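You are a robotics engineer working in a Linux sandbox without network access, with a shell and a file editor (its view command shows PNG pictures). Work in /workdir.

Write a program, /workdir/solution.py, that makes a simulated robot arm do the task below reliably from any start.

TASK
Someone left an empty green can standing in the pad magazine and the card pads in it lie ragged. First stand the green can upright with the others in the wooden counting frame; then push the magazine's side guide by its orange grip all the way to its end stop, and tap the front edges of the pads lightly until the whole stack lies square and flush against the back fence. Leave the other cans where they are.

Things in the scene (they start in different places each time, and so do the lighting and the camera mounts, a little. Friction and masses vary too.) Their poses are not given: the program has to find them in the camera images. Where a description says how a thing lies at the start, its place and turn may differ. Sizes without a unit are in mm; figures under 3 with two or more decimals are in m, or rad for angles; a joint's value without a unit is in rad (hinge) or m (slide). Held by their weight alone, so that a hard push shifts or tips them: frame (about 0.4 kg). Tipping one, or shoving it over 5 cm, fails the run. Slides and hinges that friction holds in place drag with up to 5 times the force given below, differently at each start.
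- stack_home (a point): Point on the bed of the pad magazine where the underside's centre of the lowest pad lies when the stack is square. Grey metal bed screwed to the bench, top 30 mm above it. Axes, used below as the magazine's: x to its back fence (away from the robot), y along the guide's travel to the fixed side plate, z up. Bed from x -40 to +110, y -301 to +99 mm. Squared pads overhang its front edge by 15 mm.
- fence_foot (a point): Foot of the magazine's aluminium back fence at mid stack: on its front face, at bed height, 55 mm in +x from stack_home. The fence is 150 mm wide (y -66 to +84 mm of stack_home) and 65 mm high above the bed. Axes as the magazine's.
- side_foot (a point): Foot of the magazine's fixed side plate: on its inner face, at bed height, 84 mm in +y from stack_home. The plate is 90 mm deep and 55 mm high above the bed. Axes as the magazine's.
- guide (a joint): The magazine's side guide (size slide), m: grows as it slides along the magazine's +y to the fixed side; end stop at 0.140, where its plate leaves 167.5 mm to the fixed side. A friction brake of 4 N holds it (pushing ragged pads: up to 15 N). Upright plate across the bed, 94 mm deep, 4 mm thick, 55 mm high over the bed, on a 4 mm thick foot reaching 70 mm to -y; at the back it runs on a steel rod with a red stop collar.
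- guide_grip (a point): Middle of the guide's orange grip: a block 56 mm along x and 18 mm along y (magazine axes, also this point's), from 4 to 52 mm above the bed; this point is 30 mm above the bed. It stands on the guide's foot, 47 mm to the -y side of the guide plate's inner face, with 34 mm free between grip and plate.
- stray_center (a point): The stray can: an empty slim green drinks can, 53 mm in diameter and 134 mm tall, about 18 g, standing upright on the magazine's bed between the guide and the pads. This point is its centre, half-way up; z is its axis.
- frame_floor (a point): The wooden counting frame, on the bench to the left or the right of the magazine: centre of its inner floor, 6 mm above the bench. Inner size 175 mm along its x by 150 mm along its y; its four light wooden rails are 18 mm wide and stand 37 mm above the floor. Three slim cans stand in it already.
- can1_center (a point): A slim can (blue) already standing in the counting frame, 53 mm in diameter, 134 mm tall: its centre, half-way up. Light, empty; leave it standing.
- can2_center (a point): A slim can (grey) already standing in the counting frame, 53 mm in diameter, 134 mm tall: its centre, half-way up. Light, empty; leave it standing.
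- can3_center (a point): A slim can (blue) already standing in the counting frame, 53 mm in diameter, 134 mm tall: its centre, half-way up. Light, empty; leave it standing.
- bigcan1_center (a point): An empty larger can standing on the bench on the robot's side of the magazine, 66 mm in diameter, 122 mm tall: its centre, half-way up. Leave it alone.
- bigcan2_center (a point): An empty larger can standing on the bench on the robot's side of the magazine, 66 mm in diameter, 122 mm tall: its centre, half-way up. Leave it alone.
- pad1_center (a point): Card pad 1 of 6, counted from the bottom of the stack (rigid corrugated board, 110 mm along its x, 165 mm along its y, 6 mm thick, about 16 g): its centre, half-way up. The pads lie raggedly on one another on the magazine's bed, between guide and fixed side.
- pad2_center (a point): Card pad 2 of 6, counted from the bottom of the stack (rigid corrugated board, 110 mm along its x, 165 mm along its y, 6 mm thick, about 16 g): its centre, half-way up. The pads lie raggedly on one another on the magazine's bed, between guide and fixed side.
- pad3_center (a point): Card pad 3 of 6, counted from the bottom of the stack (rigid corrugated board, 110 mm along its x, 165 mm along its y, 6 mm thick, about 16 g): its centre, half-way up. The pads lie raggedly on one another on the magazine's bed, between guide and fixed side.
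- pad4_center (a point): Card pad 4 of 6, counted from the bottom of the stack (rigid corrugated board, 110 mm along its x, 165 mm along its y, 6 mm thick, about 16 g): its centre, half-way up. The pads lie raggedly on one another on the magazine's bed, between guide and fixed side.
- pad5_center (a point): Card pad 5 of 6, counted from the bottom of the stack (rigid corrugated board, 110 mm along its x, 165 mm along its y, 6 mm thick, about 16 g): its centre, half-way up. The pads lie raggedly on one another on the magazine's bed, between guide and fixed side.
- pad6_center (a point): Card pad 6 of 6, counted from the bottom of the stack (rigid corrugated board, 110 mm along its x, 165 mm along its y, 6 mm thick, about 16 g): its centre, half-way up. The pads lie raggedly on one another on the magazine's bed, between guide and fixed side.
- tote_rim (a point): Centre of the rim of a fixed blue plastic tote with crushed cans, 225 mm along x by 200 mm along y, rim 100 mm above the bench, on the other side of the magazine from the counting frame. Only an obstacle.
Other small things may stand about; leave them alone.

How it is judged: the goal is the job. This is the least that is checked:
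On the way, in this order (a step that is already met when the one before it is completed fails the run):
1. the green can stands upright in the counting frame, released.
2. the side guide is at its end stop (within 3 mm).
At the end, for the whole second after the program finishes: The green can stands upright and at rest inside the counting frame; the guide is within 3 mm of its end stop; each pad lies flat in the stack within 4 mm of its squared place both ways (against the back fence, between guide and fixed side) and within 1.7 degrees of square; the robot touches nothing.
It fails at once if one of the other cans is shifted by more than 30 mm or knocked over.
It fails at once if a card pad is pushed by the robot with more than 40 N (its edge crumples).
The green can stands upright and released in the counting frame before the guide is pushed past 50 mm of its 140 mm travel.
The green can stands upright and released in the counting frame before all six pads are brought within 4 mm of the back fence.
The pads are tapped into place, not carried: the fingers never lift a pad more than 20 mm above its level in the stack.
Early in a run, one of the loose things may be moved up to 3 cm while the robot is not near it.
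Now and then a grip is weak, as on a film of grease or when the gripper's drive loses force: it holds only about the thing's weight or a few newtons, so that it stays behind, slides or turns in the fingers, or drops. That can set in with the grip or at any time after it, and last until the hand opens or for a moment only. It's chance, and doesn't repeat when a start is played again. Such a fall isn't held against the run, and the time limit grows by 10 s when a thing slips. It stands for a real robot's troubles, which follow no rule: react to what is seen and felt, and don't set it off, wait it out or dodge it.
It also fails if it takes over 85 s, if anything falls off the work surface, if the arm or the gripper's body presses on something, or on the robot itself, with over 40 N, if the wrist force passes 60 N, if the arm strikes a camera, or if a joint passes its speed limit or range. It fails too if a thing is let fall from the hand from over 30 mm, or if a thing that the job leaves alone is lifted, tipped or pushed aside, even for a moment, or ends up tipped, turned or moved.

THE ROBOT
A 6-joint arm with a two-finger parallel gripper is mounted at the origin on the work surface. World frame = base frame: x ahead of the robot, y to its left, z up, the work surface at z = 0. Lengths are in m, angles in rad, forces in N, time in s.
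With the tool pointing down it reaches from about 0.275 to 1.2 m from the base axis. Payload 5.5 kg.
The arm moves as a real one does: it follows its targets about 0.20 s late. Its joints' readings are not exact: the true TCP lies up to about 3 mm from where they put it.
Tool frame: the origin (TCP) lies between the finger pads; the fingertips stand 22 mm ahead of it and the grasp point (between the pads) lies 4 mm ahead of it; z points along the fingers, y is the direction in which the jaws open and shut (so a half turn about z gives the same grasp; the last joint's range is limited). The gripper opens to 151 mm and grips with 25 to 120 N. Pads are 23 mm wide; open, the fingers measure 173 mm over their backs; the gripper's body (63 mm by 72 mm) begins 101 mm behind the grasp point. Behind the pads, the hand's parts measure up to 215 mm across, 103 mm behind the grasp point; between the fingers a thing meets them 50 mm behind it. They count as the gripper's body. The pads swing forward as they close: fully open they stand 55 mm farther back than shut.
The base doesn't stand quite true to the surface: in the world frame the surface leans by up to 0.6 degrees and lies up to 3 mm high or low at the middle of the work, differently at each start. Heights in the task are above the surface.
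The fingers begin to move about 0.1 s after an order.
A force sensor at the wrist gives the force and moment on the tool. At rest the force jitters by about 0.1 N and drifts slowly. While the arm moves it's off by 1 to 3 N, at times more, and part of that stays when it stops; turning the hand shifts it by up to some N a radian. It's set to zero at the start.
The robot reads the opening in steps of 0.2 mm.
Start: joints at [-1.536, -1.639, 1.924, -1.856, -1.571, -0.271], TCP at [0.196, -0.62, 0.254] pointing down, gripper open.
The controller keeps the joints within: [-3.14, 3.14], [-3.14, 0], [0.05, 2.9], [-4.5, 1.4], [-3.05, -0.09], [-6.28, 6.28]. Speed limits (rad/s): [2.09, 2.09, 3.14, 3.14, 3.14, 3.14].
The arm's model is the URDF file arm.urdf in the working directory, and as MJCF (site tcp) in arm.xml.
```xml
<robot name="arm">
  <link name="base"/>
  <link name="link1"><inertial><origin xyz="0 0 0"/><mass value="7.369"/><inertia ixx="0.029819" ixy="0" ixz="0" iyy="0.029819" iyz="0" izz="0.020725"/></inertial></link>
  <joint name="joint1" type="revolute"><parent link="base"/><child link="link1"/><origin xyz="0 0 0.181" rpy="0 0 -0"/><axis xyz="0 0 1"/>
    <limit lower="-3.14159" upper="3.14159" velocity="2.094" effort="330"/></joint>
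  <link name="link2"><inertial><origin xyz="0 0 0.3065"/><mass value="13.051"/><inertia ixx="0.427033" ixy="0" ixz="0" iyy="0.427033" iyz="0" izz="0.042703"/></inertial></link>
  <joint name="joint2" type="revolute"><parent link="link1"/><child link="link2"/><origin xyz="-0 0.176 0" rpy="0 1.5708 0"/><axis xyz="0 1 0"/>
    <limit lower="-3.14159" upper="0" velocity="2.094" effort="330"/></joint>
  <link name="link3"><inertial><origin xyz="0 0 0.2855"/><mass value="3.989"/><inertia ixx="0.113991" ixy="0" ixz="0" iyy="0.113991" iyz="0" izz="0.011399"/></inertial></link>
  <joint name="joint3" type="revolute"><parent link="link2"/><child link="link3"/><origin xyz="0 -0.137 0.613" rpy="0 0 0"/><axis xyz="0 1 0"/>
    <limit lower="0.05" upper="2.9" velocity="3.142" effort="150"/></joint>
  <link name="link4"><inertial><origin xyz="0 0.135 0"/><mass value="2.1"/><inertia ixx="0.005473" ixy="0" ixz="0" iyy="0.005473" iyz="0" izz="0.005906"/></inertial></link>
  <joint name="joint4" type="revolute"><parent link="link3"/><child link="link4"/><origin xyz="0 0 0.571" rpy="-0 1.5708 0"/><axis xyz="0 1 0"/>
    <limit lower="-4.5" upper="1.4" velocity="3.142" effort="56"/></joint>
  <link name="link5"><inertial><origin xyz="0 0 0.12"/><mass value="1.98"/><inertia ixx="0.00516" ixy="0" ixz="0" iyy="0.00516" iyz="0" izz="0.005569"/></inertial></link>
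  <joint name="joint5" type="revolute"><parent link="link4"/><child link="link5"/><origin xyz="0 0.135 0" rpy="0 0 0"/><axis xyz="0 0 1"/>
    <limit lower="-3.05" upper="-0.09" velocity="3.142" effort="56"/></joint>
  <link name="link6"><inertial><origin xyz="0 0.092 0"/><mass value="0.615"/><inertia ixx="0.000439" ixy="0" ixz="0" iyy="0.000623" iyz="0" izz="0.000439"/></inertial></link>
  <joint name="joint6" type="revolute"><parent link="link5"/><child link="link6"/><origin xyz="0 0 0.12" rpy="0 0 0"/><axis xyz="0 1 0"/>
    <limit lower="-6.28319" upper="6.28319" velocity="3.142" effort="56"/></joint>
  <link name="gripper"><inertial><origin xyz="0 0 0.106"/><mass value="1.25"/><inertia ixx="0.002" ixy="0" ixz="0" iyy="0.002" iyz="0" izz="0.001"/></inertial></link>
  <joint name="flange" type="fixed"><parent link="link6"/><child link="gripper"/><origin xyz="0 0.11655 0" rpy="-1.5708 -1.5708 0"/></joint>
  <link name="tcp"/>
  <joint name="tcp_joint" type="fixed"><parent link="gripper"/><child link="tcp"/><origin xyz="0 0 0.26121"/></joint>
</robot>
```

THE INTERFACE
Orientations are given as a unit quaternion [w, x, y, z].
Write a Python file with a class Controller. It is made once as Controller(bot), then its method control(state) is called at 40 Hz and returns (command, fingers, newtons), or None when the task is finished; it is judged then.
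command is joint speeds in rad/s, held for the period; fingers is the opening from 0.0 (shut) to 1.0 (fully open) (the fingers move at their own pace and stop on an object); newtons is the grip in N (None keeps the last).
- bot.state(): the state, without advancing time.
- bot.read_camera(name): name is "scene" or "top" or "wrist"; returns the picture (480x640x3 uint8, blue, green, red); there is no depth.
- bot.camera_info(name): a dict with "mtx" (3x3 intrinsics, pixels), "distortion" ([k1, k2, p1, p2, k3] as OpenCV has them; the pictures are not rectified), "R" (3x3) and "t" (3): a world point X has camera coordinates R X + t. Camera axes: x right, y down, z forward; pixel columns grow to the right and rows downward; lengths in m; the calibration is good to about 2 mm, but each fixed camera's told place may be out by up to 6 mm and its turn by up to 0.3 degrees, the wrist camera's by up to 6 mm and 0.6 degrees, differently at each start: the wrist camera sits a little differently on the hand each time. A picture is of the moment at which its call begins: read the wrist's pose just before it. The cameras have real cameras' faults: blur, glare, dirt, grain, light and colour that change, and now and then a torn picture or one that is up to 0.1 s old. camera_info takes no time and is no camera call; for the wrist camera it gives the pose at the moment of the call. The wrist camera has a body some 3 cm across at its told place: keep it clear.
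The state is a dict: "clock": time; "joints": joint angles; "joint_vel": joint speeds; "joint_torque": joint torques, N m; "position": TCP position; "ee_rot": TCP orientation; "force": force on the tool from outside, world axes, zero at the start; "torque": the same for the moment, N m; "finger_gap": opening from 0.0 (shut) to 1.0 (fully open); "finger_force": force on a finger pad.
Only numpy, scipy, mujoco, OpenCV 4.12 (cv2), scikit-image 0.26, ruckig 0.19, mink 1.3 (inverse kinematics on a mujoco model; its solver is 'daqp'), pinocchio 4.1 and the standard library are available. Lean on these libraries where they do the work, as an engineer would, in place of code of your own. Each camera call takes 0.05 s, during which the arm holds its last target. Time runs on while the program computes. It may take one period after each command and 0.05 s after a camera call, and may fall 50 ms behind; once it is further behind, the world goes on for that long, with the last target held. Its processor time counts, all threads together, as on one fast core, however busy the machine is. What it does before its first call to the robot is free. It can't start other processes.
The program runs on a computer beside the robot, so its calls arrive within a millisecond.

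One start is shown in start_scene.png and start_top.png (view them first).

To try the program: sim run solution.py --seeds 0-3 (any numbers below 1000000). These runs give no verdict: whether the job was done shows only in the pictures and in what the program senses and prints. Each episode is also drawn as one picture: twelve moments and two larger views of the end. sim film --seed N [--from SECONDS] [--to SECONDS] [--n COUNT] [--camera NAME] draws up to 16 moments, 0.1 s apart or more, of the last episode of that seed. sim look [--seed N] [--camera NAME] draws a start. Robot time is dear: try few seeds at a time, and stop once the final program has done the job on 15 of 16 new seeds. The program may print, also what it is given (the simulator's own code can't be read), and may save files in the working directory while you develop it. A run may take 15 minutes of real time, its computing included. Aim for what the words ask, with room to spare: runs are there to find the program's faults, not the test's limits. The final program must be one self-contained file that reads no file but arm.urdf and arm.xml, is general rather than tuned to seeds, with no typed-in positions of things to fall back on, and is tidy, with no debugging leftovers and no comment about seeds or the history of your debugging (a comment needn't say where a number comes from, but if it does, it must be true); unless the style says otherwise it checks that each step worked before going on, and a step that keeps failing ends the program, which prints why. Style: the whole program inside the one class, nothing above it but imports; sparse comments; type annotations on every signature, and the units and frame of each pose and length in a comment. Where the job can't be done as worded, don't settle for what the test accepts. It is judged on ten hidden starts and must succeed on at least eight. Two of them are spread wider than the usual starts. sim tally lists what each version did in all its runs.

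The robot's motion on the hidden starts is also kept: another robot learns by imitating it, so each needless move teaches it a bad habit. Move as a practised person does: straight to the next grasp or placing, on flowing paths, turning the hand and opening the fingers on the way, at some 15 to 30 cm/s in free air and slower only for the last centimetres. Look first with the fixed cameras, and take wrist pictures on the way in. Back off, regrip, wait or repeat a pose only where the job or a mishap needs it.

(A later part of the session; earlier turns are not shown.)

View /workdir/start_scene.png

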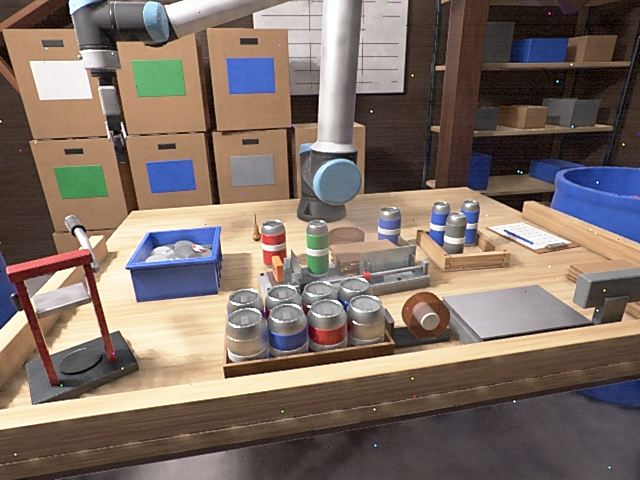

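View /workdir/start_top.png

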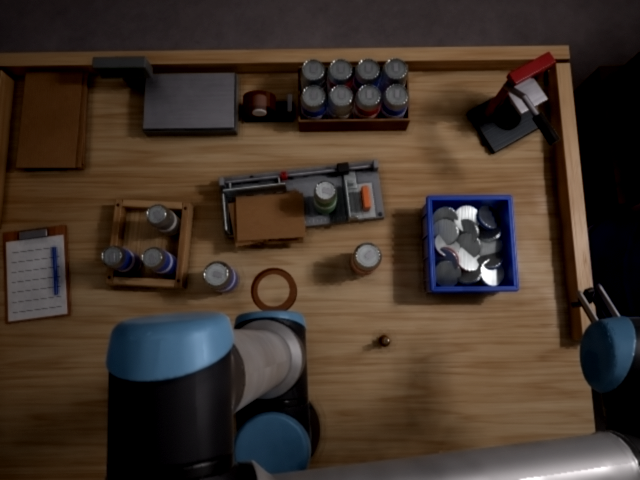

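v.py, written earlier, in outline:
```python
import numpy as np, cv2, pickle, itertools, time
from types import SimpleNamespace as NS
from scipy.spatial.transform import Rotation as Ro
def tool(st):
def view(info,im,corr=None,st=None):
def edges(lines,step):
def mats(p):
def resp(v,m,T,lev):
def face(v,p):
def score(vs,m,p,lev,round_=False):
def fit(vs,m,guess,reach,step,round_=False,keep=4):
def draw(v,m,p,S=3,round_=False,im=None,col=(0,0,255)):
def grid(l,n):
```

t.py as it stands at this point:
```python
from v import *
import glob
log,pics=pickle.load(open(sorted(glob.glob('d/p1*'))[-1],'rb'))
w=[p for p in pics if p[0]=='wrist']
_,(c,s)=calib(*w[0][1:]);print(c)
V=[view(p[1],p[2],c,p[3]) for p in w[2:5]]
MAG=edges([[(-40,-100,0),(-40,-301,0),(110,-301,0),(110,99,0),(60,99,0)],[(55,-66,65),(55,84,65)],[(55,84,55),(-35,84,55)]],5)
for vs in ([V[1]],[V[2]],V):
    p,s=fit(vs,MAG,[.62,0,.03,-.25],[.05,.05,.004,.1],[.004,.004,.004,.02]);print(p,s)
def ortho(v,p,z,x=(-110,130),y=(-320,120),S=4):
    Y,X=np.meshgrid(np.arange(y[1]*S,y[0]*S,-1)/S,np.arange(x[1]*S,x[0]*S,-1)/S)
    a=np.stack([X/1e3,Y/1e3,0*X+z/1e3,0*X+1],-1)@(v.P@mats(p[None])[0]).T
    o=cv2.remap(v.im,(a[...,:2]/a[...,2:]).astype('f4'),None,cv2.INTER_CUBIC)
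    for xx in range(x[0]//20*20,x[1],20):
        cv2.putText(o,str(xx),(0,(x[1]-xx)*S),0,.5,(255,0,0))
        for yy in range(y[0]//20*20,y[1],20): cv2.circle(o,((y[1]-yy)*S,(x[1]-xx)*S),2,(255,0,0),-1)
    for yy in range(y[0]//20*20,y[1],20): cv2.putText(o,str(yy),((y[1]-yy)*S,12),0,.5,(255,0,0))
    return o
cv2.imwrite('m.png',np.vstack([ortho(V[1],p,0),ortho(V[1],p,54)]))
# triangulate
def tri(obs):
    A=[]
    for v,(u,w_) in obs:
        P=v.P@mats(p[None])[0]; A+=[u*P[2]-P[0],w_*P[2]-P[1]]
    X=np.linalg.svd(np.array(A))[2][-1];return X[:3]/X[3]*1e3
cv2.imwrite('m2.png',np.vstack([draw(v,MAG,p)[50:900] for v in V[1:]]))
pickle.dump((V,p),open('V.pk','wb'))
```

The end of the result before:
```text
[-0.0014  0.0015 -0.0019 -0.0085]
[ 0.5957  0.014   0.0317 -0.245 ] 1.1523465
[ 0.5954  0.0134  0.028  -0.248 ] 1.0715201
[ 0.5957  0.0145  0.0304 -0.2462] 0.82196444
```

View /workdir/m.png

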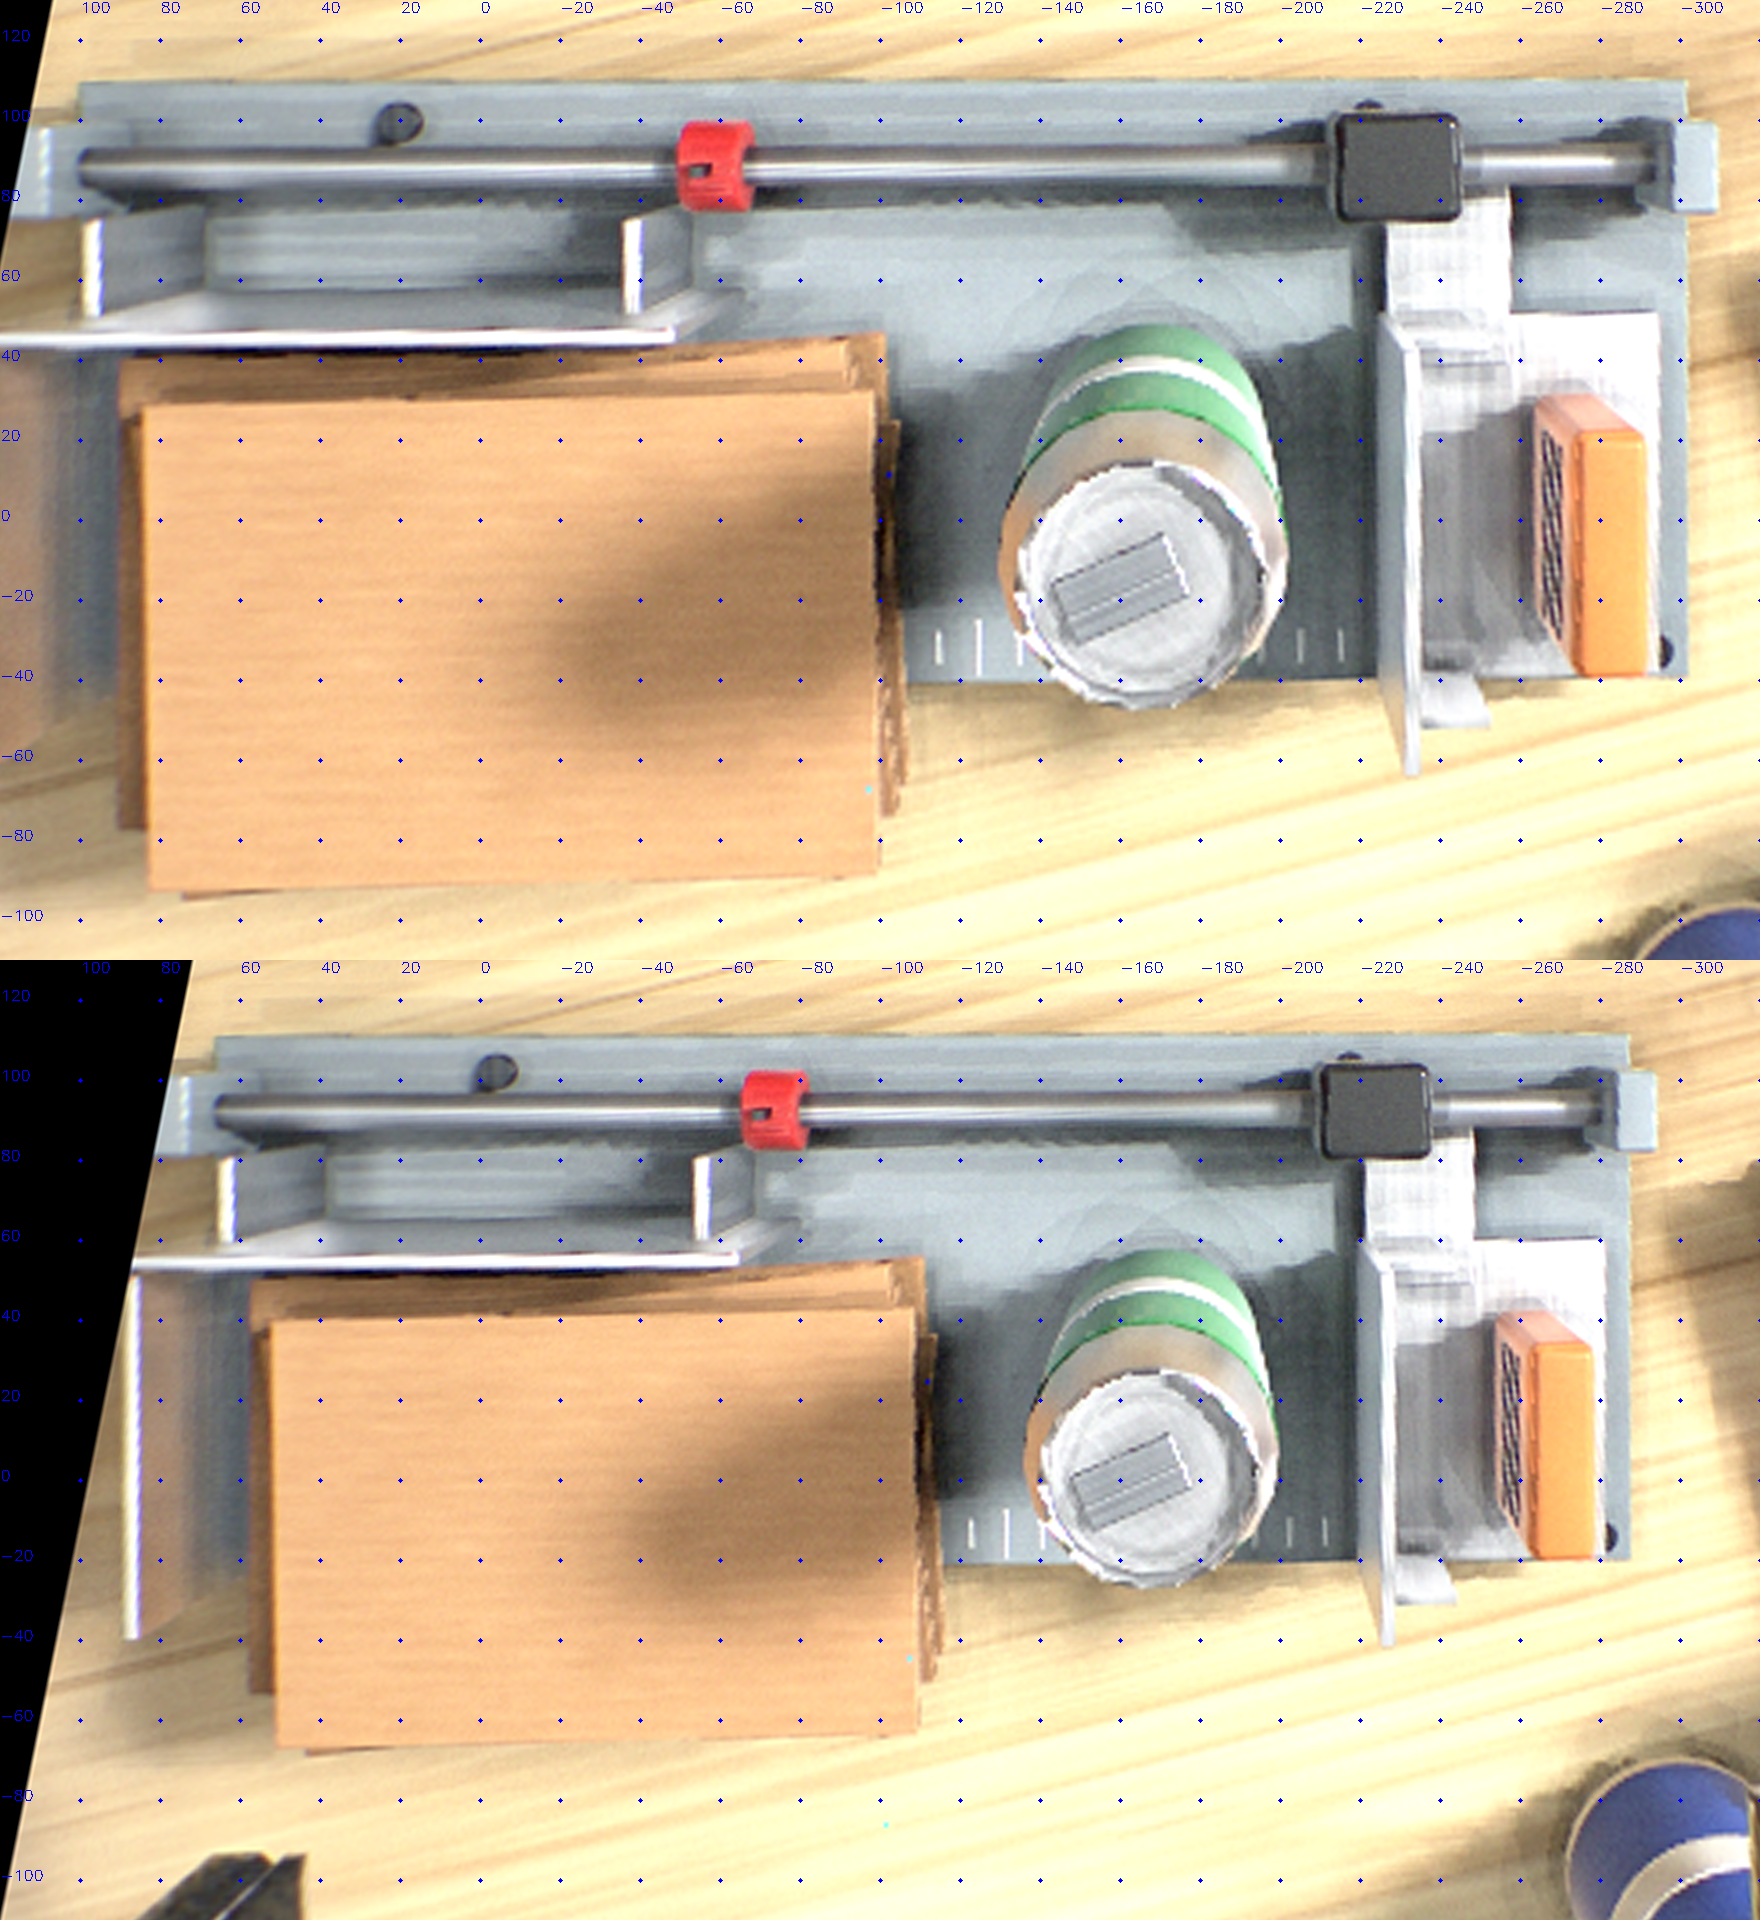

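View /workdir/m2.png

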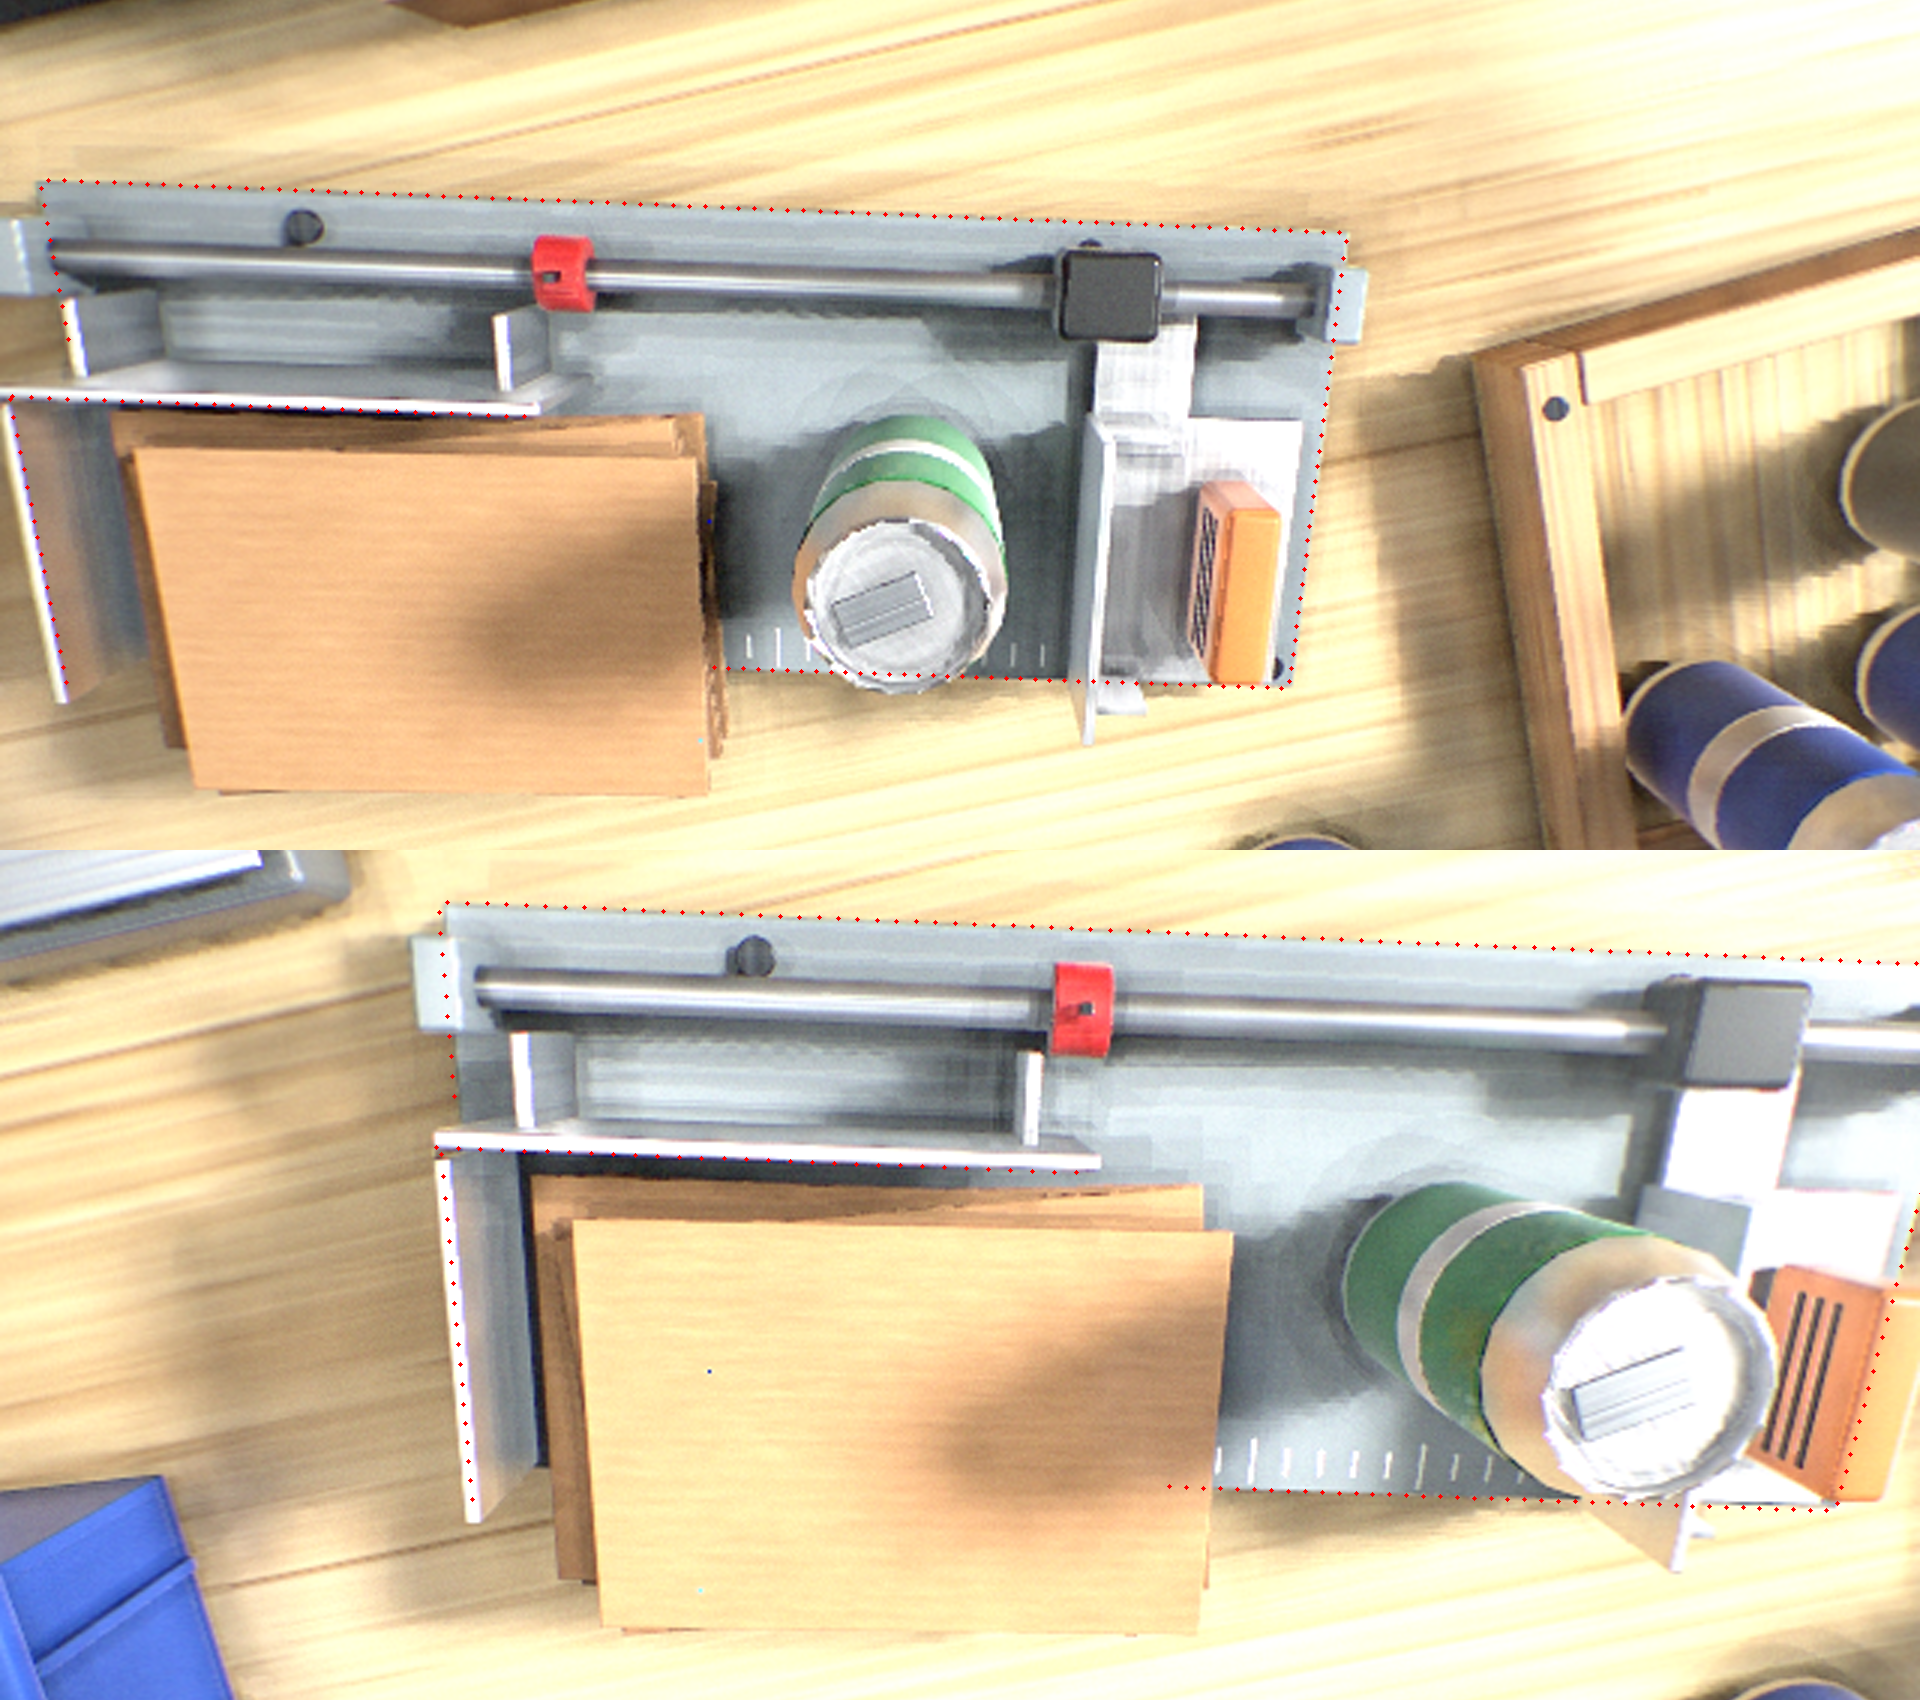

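```bash
cd /workdir; cat > t.py <<'E'
from v import *
V,p=pickle.load(open('V.pk','rb'))
ps=[None,np.array([0.5957,0.014,0.0317,-0.245]),np.array([0.5954,0.0134,0.028,-0.248])]
def tri(a,b):
    A=[]
    for k,(u,w_) in ((1,(a[0],a[1]+50)),(2,(b[0],b[1]-800))):
        u=(u+.5)/3-.5;w_=(w_+.5)/3-.5
        P=V[k].P@mats(ps[k][None])[0]; A+=[u*P[2]-P[0],w_*P[2]-P[1]]
    X=np.linalg.svd(np.array(A))[2][-1];return X[:3]/X[3]*1e3
for n,a,b in [('fence f',(541,414),(1100,1168)),('fence b',(541,403),(1100,1156)),('screw',(549,277),(1086,1008)),('car1',(1066,255),(1705,982)),('car2',(1160,338),(1795,1087)),('side',(62,701),(474,1522)),('side b',(8,405),(443,1160)),('rod',(55,252),(482,985)),('rib',(502,316),(1033,1052)),('rib2',(67,300),(520,1034)),('plate',(1087,743),(1676,1571)),('grip',(1222,510),(1888,1288)),('bed',(37,182),(447,906)),('lid',(905,607),(1660,1388)),('pad',(135,450),(574,1220)),('pad',(697,459),(1232,1233))]: print(n,tri(a,b))
def arc(r,z,a,n): t=np.radians(np.linspace(-a,a,n)); return np.c_[r*np.cos(t),r*np.sin(t),0*t+z]
CAN=edges([arc(23,134,180,25)]+[[(0,s*26.5,10),(0,s*26.5,115)] for s in(1,-1)],6)
c,s=fit(V,CAN,[.57,-.16,.0304,0],[.03,.03,0,0],[.003,.003,0,0],True);print(c,s)
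for z in range(0,136,2): print(z,[round(float(score([v],edges([arc(26.5,z,60,15)],6),c[None],0,True)[0]),2) for v in V])
for r in np.arange(18,27,.5): print('r',r,[round(float(score([v],edges([arc(r,134,180,25)],6),c[None],0,True)[0]),2) for v in V])
cv2.imwrite('m.png',np.hstack([draw(V[0],CAN,c,3,True)[400:900,:600],draw(V[1],CAN,c,3,True)[350:850,600:1200],draw(V[2],CAN,c,3,True)[300:800,1250:1850]]))
E
python t.py
```

View /workdir/m.png

```text
fence f [ 55.8643 -67.9949  64.4429]
fence b [ 58.5567 -67.8769  63.3086]
screw [ 90.2627 -64.6724  36.7403]
car1 [ 101.8633 -211.678    36.4453]
car2 [  79.3175 -240.9199   32.9085]
side [-38.773   85.6882  55.6271]
side b [50.2958 87.3287 50.7743]
rod [90.2489 84.5997 21.1103]
rib [ 79.733  -52.323   42.7307]
rib2 [79.3405 68.7125 45.0957]
plate [ -39.7275 -225.6733   57.2016]
grip [  35.2257 -258.7628   60.4037]
bed [109.0609  98.4164   1.5555]
lid [  25.2806 -171.5471  132.7105]
pad [36.1617 59.9373 39.7655]
pad [  39.0432 -105.3049   36.1757]
[ 0.5792 -0.1572  0.0304  0.    ] 0.7941356
0 [0.24, 0.28, 0.52]
2 [0.4, 0.26, 0.5]
4 [0.54, 0.26, 0.66]
6 [0.54, 0.29, 0.77]
8 [0.44, 0.36, 0.75]
10 [0.32, 0.43, 0.95]
12 [0.34, 0.53, 1.05]
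14 [0.64, 0.59, 0.84]
16 [1.03, 0.64, 0.53]
18 [1.15, 0.69, 0.31]
20 [1.01, 0.7, 0.22]
22 [1.07, 0.69, 0.17]
24 [0.83, 0.63, 0.1]
26 [0.38, 0.58, 0.06]
28 [0.15, 0.52, 0.06]
30 [0.25, 0.48, 0.09]
32 [0.47, 0.46, 0.12]
34 [0.66, 0.45, 0.08]
36 [0.69, 0.46, 0.08]
38 [0.51, 0.44, 0.09]
40 [0.27, 0.42, 0.09]
42 [0.11, 0.39, 0.08]
44 [0.04, 0.36, 0.09]
46 [0.03, 0.36, 0.12]
48 [0.07, 0.37, 0.15]
50 [0.08, 0.41, 0.23]
52 [0.05, 0.52, 0.43]
54 [0.02, 0.64, 0.81]
56 [-0.01, 0.8, 1.25]
58 [0.07, 0.96, 1.29]
60 [0.38, 1.04, 0.83]
62 [1.02, 1.08, 0.34]
64 [1.64, 1.04, 0.12]
66 [1.58, 0.92, 0.1]
68 [0.87, 0.79, 0.17]
70 [0.31, 0.68, 0.33]
72 [0.1, 0.59, 0.74]
74 [0.04, 0.65, 1.37]
76 [0.14, 0.85, 1.42]
78 [0.58, 1.05, 0.91]
80 [1.38, 1.13, 0.44]
82 [1.7, 1.11, 0.23]
84 [1.12, 0.94, 0.16]
86 [0.42, 0.72, 0.13]
88 [0.12, 0.5, 0.08]
90 [0.02, 0.32, 0.07]
92 [0.01, 0.25, 0.17]
94 [0.0, 0.21, 0.14]
96 [-0.07, 0.19, 0.05]
98 [-0.07, 0.18, 0.09]
100 [-0.04, 0.18, 0.07]
102 [-0.0, 0.2, -0.02]
104 [0.01, 0.25, 0.08]
106 [0.01, 0.34, 0.19]
108 [-0.0, 0.44, 0.3]
110 [0.04, 0.51, 0.3]
112 [0.23, 0.53, 0.64]
114 [0.48, 0.76, 1.54]
116 [0.85, 1.05, 1.26]
118 [1.16, 1.25, 0.52]
120 [0.84, 1.27, 0.24]
122 [0.31, 1.05, 0.16]
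124 [0.1, 0.74, 0.12]
126 [0.06, 0.5, 0.09]
128 [0.08, 0.32, 0.03]
130 [0.07, 0.23, 0.02]
132 [0.02, 0.2, 0.0]
134 [0.02, 0.2, 0.06]
r 18.0 [0.36, 0.32, 0.25]
r 18.5 [0.47, 0.23, 0.33]
r 19.0 [0.59, 0.4, 0.46]
r 19.5 [0.71, 0.71, 0.54]
r 20.0 [0.87, 0.89, 0.6]
r 20.5 [0.93, 0.87, 0.61]
r 21.0 [0.91, 0.68, 0.57]
r 21.5 [0.79, 0.55, 0.63]
r 22.0 [0.66, 0.55, 0.81]
r 22.5 [0.58, 0.55, 0.76]
r 23.0 [0.46, 0.48, 0.45]
r 23.5 [0.39, 0.39, 0.16]
r 24.0 [0.4, 0.33, 0.12]
r 24.5 [0.43, 0.34, 0.15]
r 25.0 [0.37, 0.37, 0.17]
r 25.5 [0.26, 0.41, 0.13]
r 26.0 [0.14, 0.41, 0.14]
r 26.5 [0.04, 0.37, 0.22]
```

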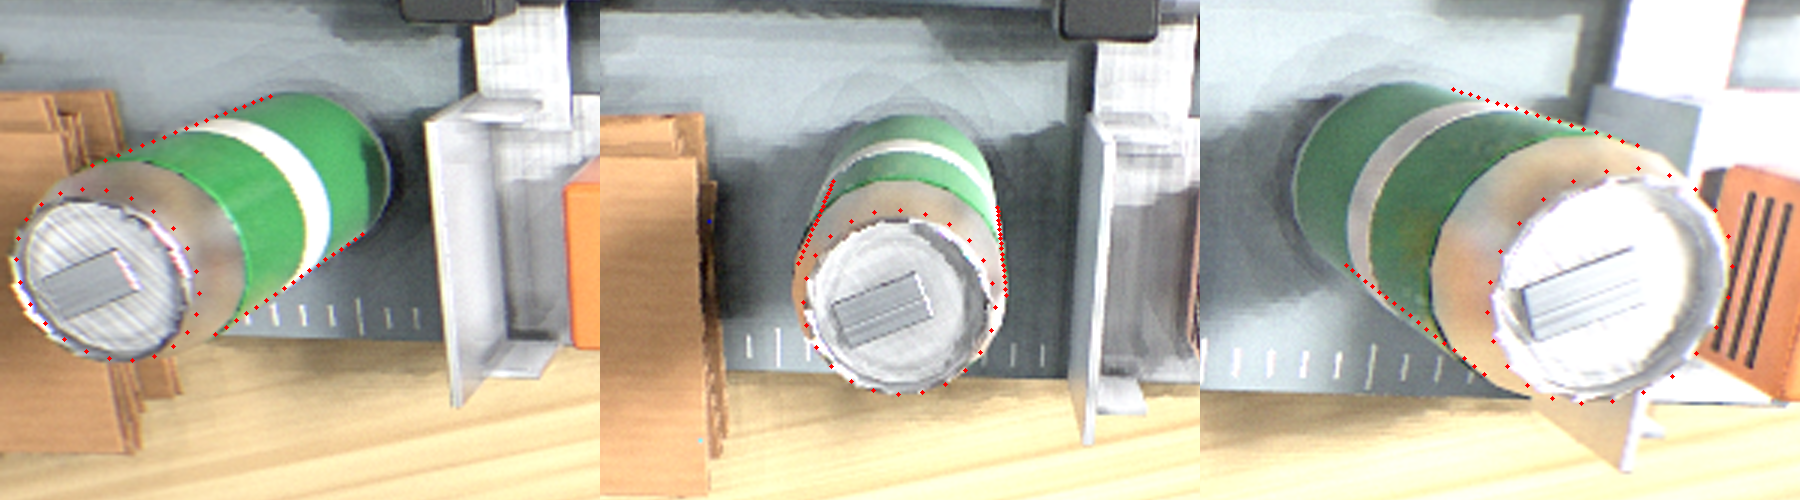

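```bash
cd /workdir; cat >> v.py <<'E'
def arc(r,z,a,n): t=np.radians(np.linspace(-a,a,n)); return np.c_[r*np.cos(t),r*np.sin(t),0*t+z]
def rect(x0,x1,y0,y1,z): return [(x0,y0,z),(x1,y0,z),(x1,y1,z),(x0,y1,z),(x0,y0,z)]
def can(z=(10,56,73,113),r=22): return edges([arc(r,134,180,21)]+[arc(26.5,h,65,9) for h in z]+[[(3,s*26.3,20),(3,s*26.3,115)] for s in(1,-1)],9)
CAN=can()
MAG=edges([[(-40,-110,0),(-40,-301,0),(110,-301,0),(110,99,0),(60,99,0)],[(55,-66,65),(55,84,65)],[(58,-66,65),(58,84,65)],[(52,84,55),(-38,84,55)],[(52,88,55),(-38,88,55)],rect(80,100,-72,-57,22)],9)
GUIDE=edges([rect(-21,35,-279.5,-261.5,52),[(-40,-223.5,55),(54,-223.5,55)],[(-40,-227.5,55),(54,-227.5,55)],rect(78,102,-241,-211,34)],7)
FRAME=edges([rect(-87.5,87.5,-75,75,37),rect(-105.5,105.5,-93,93,37)],12)
def green(v):
    b,g,r=cv2.split(cv2.GaussianBlur(v.im,(0,0),1).astype('f4'))
    return np.clip((g-np.maximum(r,b))/(g+20)*5,0,1)
def samp(v,img,X):
    a=(X@v.P[:,:3].T+v.P[:,3]).astype('f4'); return cv2.remap(img,a[...,:2]/a[...,2:],None,cv2.INTER_LINEAR)
E
cat > t.py <<'E'
from v import *
V,p=pickle.load(open('V.pk','rb'))
from scipy.optimize import minimize
def f(x): return -sum(score([v],can(x[:4],x[4]),np.array([[x[5+2*k]/1e3,x[6+2*k]/1e3,.0304,0]]),0,True)[0] for k,v in enumerate(V))
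print(minimize(f,[10,56,73,113,22]+[578,-157]*3,method='Nelder-Mead',options=dict(maxfev=3000,initial_simplex=np.array([10,56,73,113,22]+[578,-157]*3)+np.vstack([np.zeros(11),np.eye(11)*1.5]))).x)
o=[];o2=[];res=[]
for i in range(24):
    d=pickle.load(open(f'st/{i}.pk','rb'))
    t=time.time()
    vs=[view(d[n][0],d[n][1][0]) for n in('top','scene')]
    t1=time.time()
    G=np.stack(np.meshgrid(np.arange(.3,.85,.006),np.arange(-.6,.5,.006)),-1).reshape(-1,1,2)
    X=np.concatenate([np.repeat(G,6,1),np.broadcast_to(.03+np.array([20,35,50,80,90,100])[None,:,None]/1e3,(len(G),6,1))],-1)
    g=sum(samp(v,green(v),X).mean(1) for v in vs)
    c=G[np.argsort(-g)[:400],0];c=np.c_[c,0*c[:,0]+.03,0*c[:,0]]
    s=score(vs,CAN,c,2,True)+np.sort(-g)[:400]*-.5
    c,sc=fit(vs,CAN,c[s.argmax()],[.006,.006,0,0],[.003,.003,0,0],True)
    t2=time.time()
    M=np.vstack([MAG,GUIDE]);off=np.array([0,-.16,0])
    m,sm=fit(vs[:1],M-off,c*[1,1,1,0],[.06,.06,0,.5],[.007,.007,0,.04],keep=8)
    m[:3]=(mats(m[None])[0]@[*-off,1])[:3]
    t3=time.time()
    T=mats(m[None])[0]; mid=T@[0,-.1,0,1]
    fr=[fit(vs,FRAME,[mid[0]-.07,mid[1]+s*.39,.006,0],[.13,.13,0,.35],[.009,.009,0,.07],keep=8) for s in(1,-1)]
    t4=time.time()
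    f_,sf=max(fr,key=lambda a:a[1])
    print(i,'can',(np.linalg.inv(T)@[*c[:3],1])[:2],round(sc,2),'mag',m,round(sm,2),'fr',f_,f_[:2]-mid[:2],[round(float(a[1]),2) for a in fr],np.diff([t,t1,t2,t3,t4]).round(2))
    res.append((c,m,f_))
    for v,l,sl in zip(vs,(o,o2),(np.s_[200:680,100:1100],np.s_[340:680,140:1140])):
        v.im=(255*(v.im/max(1,np.percentile(v.im,95))).clip(0,1)**.8).astype('u1')
        im=draw(v,CAN,c,2,True);draw(v,M,m,2,im=im);draw(v,FRAME,f_,2,im=im);l.append(im[sl])
cv2.imwrite('m.png',grid([o[i] for i in (1,5,8,9,11,18,21,23)],2));cv2.imwrite('m2.png',grid([o2[i] for i in (1,5,8,9,11,18,21,23)],2))
pickle.dump(res,open('res.pk','wb'))
E
python t.py
```

View /workdir/m.png

```text
[   9.1613   55.9299   73.4367  112.0329   21.2925  578.18   -153.4907  578.1255 -156.7719  578.6469 -157.5338]
0 can [ 0.0037 -0.174 ] 0.68 mag [ 0.6023  0.0136  0.03   -0.2592] 0.87 fr [ 0.4807 -0.4531  0.006   0.0602] [-0.096 -0.37 ] [0.31, 0.77] [0.04 0.02 0.04 0.1 ]
1 can [-0.0018 -0.1611] 0.45 mag [0.5167 0.104  0.03   0.2188] 0.73 fr [ 0.4713 -0.4427  0.006  -0.0476] [-0.0671 -0.449 ] [0.42, 0.63] [0.05 0.02 0.04 0.1 ]
2 can [ 0.008  -0.1527] 0.82 mag [ 0.5919 -0.0319  0.03   -0.1916] 0.63 fr [ 0.4894 -0.5007  0.006  -0.1295] [-0.0834 -0.3707] [0.31, 0.69] [0.04 0.02 0.05 0.11]
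3 can [ 0.0111 -0.1556] 0.72 mag [0.57   0.0844 0.03   0.0488] 0.7 fr [ 0.5229 -0.3919  0.006  -0.0931] [-0.052  -0.3764] [0.32, 0.52] [0.04 0.02 0.04 0.1 ]
4 can [-0.0139 -0.1503] 0.51 mag [ 0.6055  0.095   0.03   -0.1972] 0.67 fr [ 0.4849 -0.3931  0.006  -0.1127] [-0.101 -0.39 ] [0.29, 0.59] [0.03 0.02 0.04 0.1 ]
5 can [-0.0098 -0.1489] 0.76 mag [ 0.4788  0.1097  0.03   -0.1284] 0.73 fr [ 0.343   0.3703  0.006  -0.1428] [-0.123   0.3598] [0.61, 0.4] [0.04 0.02 0.05 0.1 ]
6 can [-0.0092 -0.1561] 0.7 mag [ 0.584   0.0015  0.03   -0.0444] 0.73 fr [ 0.5153  0.3102  0.006  -0.0595] [-0.0642  0.4086] [0.67, 0.37] [0.04 0.02 0.04 0.1 ]
7 can [ 0.0139 -0.158 ] 0.5 mag [ 0.5011  0.0642  0.03   -0.12  ] 0.73 fr [ 0.4141 -0.4677  0.006   0.1008] [-0.075  -0.4327] [0.39, 0.74] [0.03 0.02 0.05 0.1 ]
8 can [ 0.0279 -0.1628] 0.57 mag [0.5086 0.0648 0.03   0.146 ] 0.86 fr [ 0.4652  0.3048  0.006  -0.0343] [-0.058  0.339] [0.7, 0.35] [0.04 0.02 0.04 0.1 ]
9 can [-0.0156 -0.1577] 0.7 mag [ 0.5816 -0.0071  0.03    0.1288] 0.59 fr [0.4981 0.3101 0.006  0.1197] [-0.0964  0.4164] [0.69, 0.35] [0.03 0.02 0.05 0.1 ]
10 can [ 0.0023 -0.1499] 0.82 mag [ 0.6052  0.0769  0.03   -0.1692] 0.65 fr [ 0.4784 -0.3826  0.006   0.1043] [-0.11   -0.3609] [0.34, 0.66] [0.04 0.02 0.05 0.1 ]
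11 can [ 0.0107 -0.1606] 0.69 mag [ 0.5191  0.0418  0.03   -0.224 ] 0.75 fr [ 0.4139  0.3386  0.006  -0.1148] [-0.083   0.3943] [0.61, 0.39] [0.04 0.02 0.05 0.1 ]
12 can [-0.0044 -0.1642] 0.78 mag [ 0.4746  0.0925  0.03   -0.1712] 0.68 fr [ 0.4003 -0.4524  0.006  -0.1211] [-0.0573 -0.4463] [0.34, 0.59] [0.04 0.02 0.05 0.1 ]
13 can [-0.0161 -0.1608] 0.81 mag [ 0.6131  0.1568  0.03   -0.1344] 0.64 fr [ 0.5113 -0.3803  0.006  -0.1512] [-0.0884 -0.438 ] [0.32, 0.67] [0.04 0.02 0.04 0.1 ]
14 can [ 0.0124 -0.148 ] 0.68 mag [ 0.5631 -0.0141  0.03    0.1776] 0.64 fr [0.4798 0.2929 0.006  0.0644] [-0.101   0.4054] [0.77, 0.41] [0.03 0.02 0.06 0.1 ]
15 can [-0.0111 -0.1511] 0.96 mag [ 0.6038  0.1261  0.03   -0.2324] 0.71 fr [ 0.4877  0.3875  0.006  -0.0462] [-0.093   0.3588] [0.83, 0.45] [0.07 0.04 0.09 0.1 ]
16 can [ 0.0235 -0.1368] 0.6 mag [ 0.5992 -0.0223  0.03   -0.0784] 0.6 fr [ 0.494  -0.4876  0.006   0.0812] [-0.0974 -0.3656] [0.34, 0.56] [0.04 0.02 0.05 0.1 ]
17 can [ 0.0134 -0.155 ] 0.84 mag [ 0.5216  0.0573  0.03   -0.0588] 0.72 fr [0.4026 0.3802 0.006  0.0308] [-0.1131  0.4228] [0.77, 0.4] [0.03 0.02 0.04 0.1 ]
18 can [-0.0059 -0.1423] 0.84 mag [ 0.4856  0.1208  0.03   -0.2244] 0.75 fr [0.4081 0.3959 0.006  0.0287] [-0.0552  0.3726] [0.72, 0.44] [0.04 0.02 0.05 0.1 ]
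19 can [ 0.0102 -0.1611] 0.66 mag [ 0.5757  0.106   0.03   -0.2016] 0.74 fr [0.4655 0.3552 0.006  0.0049] [-0.0902  0.3473] [0.66, 0.42] [0.03 0.02 0.05 0.11]
20 can [ 0.0185 -0.1609] 0.66 mag [0.5656 0.0685 0.03   0.0192] 0.86 fr [0.5001 0.3572 0.006  0.1358] [-0.0675  0.3887] [0.52, 0.37] [0.04 0.02 0.04 0.09]
21 can [-0.0059 -0.1691] 0.58 mag [ 0.6129  0.1221  0.03   -0.1944] 0.79 fr [ 0.5002  0.406   0.006  -0.1225] [-0.0934  0.382 ] [0.56, 0.34] [0.03 0.02 0.04 0.1 ]
22 can [ 0.0054 -0.1698] 0.7 mag [ 0.4998 -0.0026  0.03    0.09  ] 0.73 fr [0.4328 0.3116 0.006  0.098 ] [-0.076   0.4138] [0.62, 0.38] [0.04 0.02 0.05 0.1 ]
23 can [ 0.0132 -0.1519] 0.66 mag [ 0.5022  0.0592  0.03   -0.1852] 0.77 fr [ 0.3987 -0.4495  0.006  -0.0889] [-0.085  -0.4103] [0.36, 0.62] [0.03 0.02 0.05 0.1 ]
```

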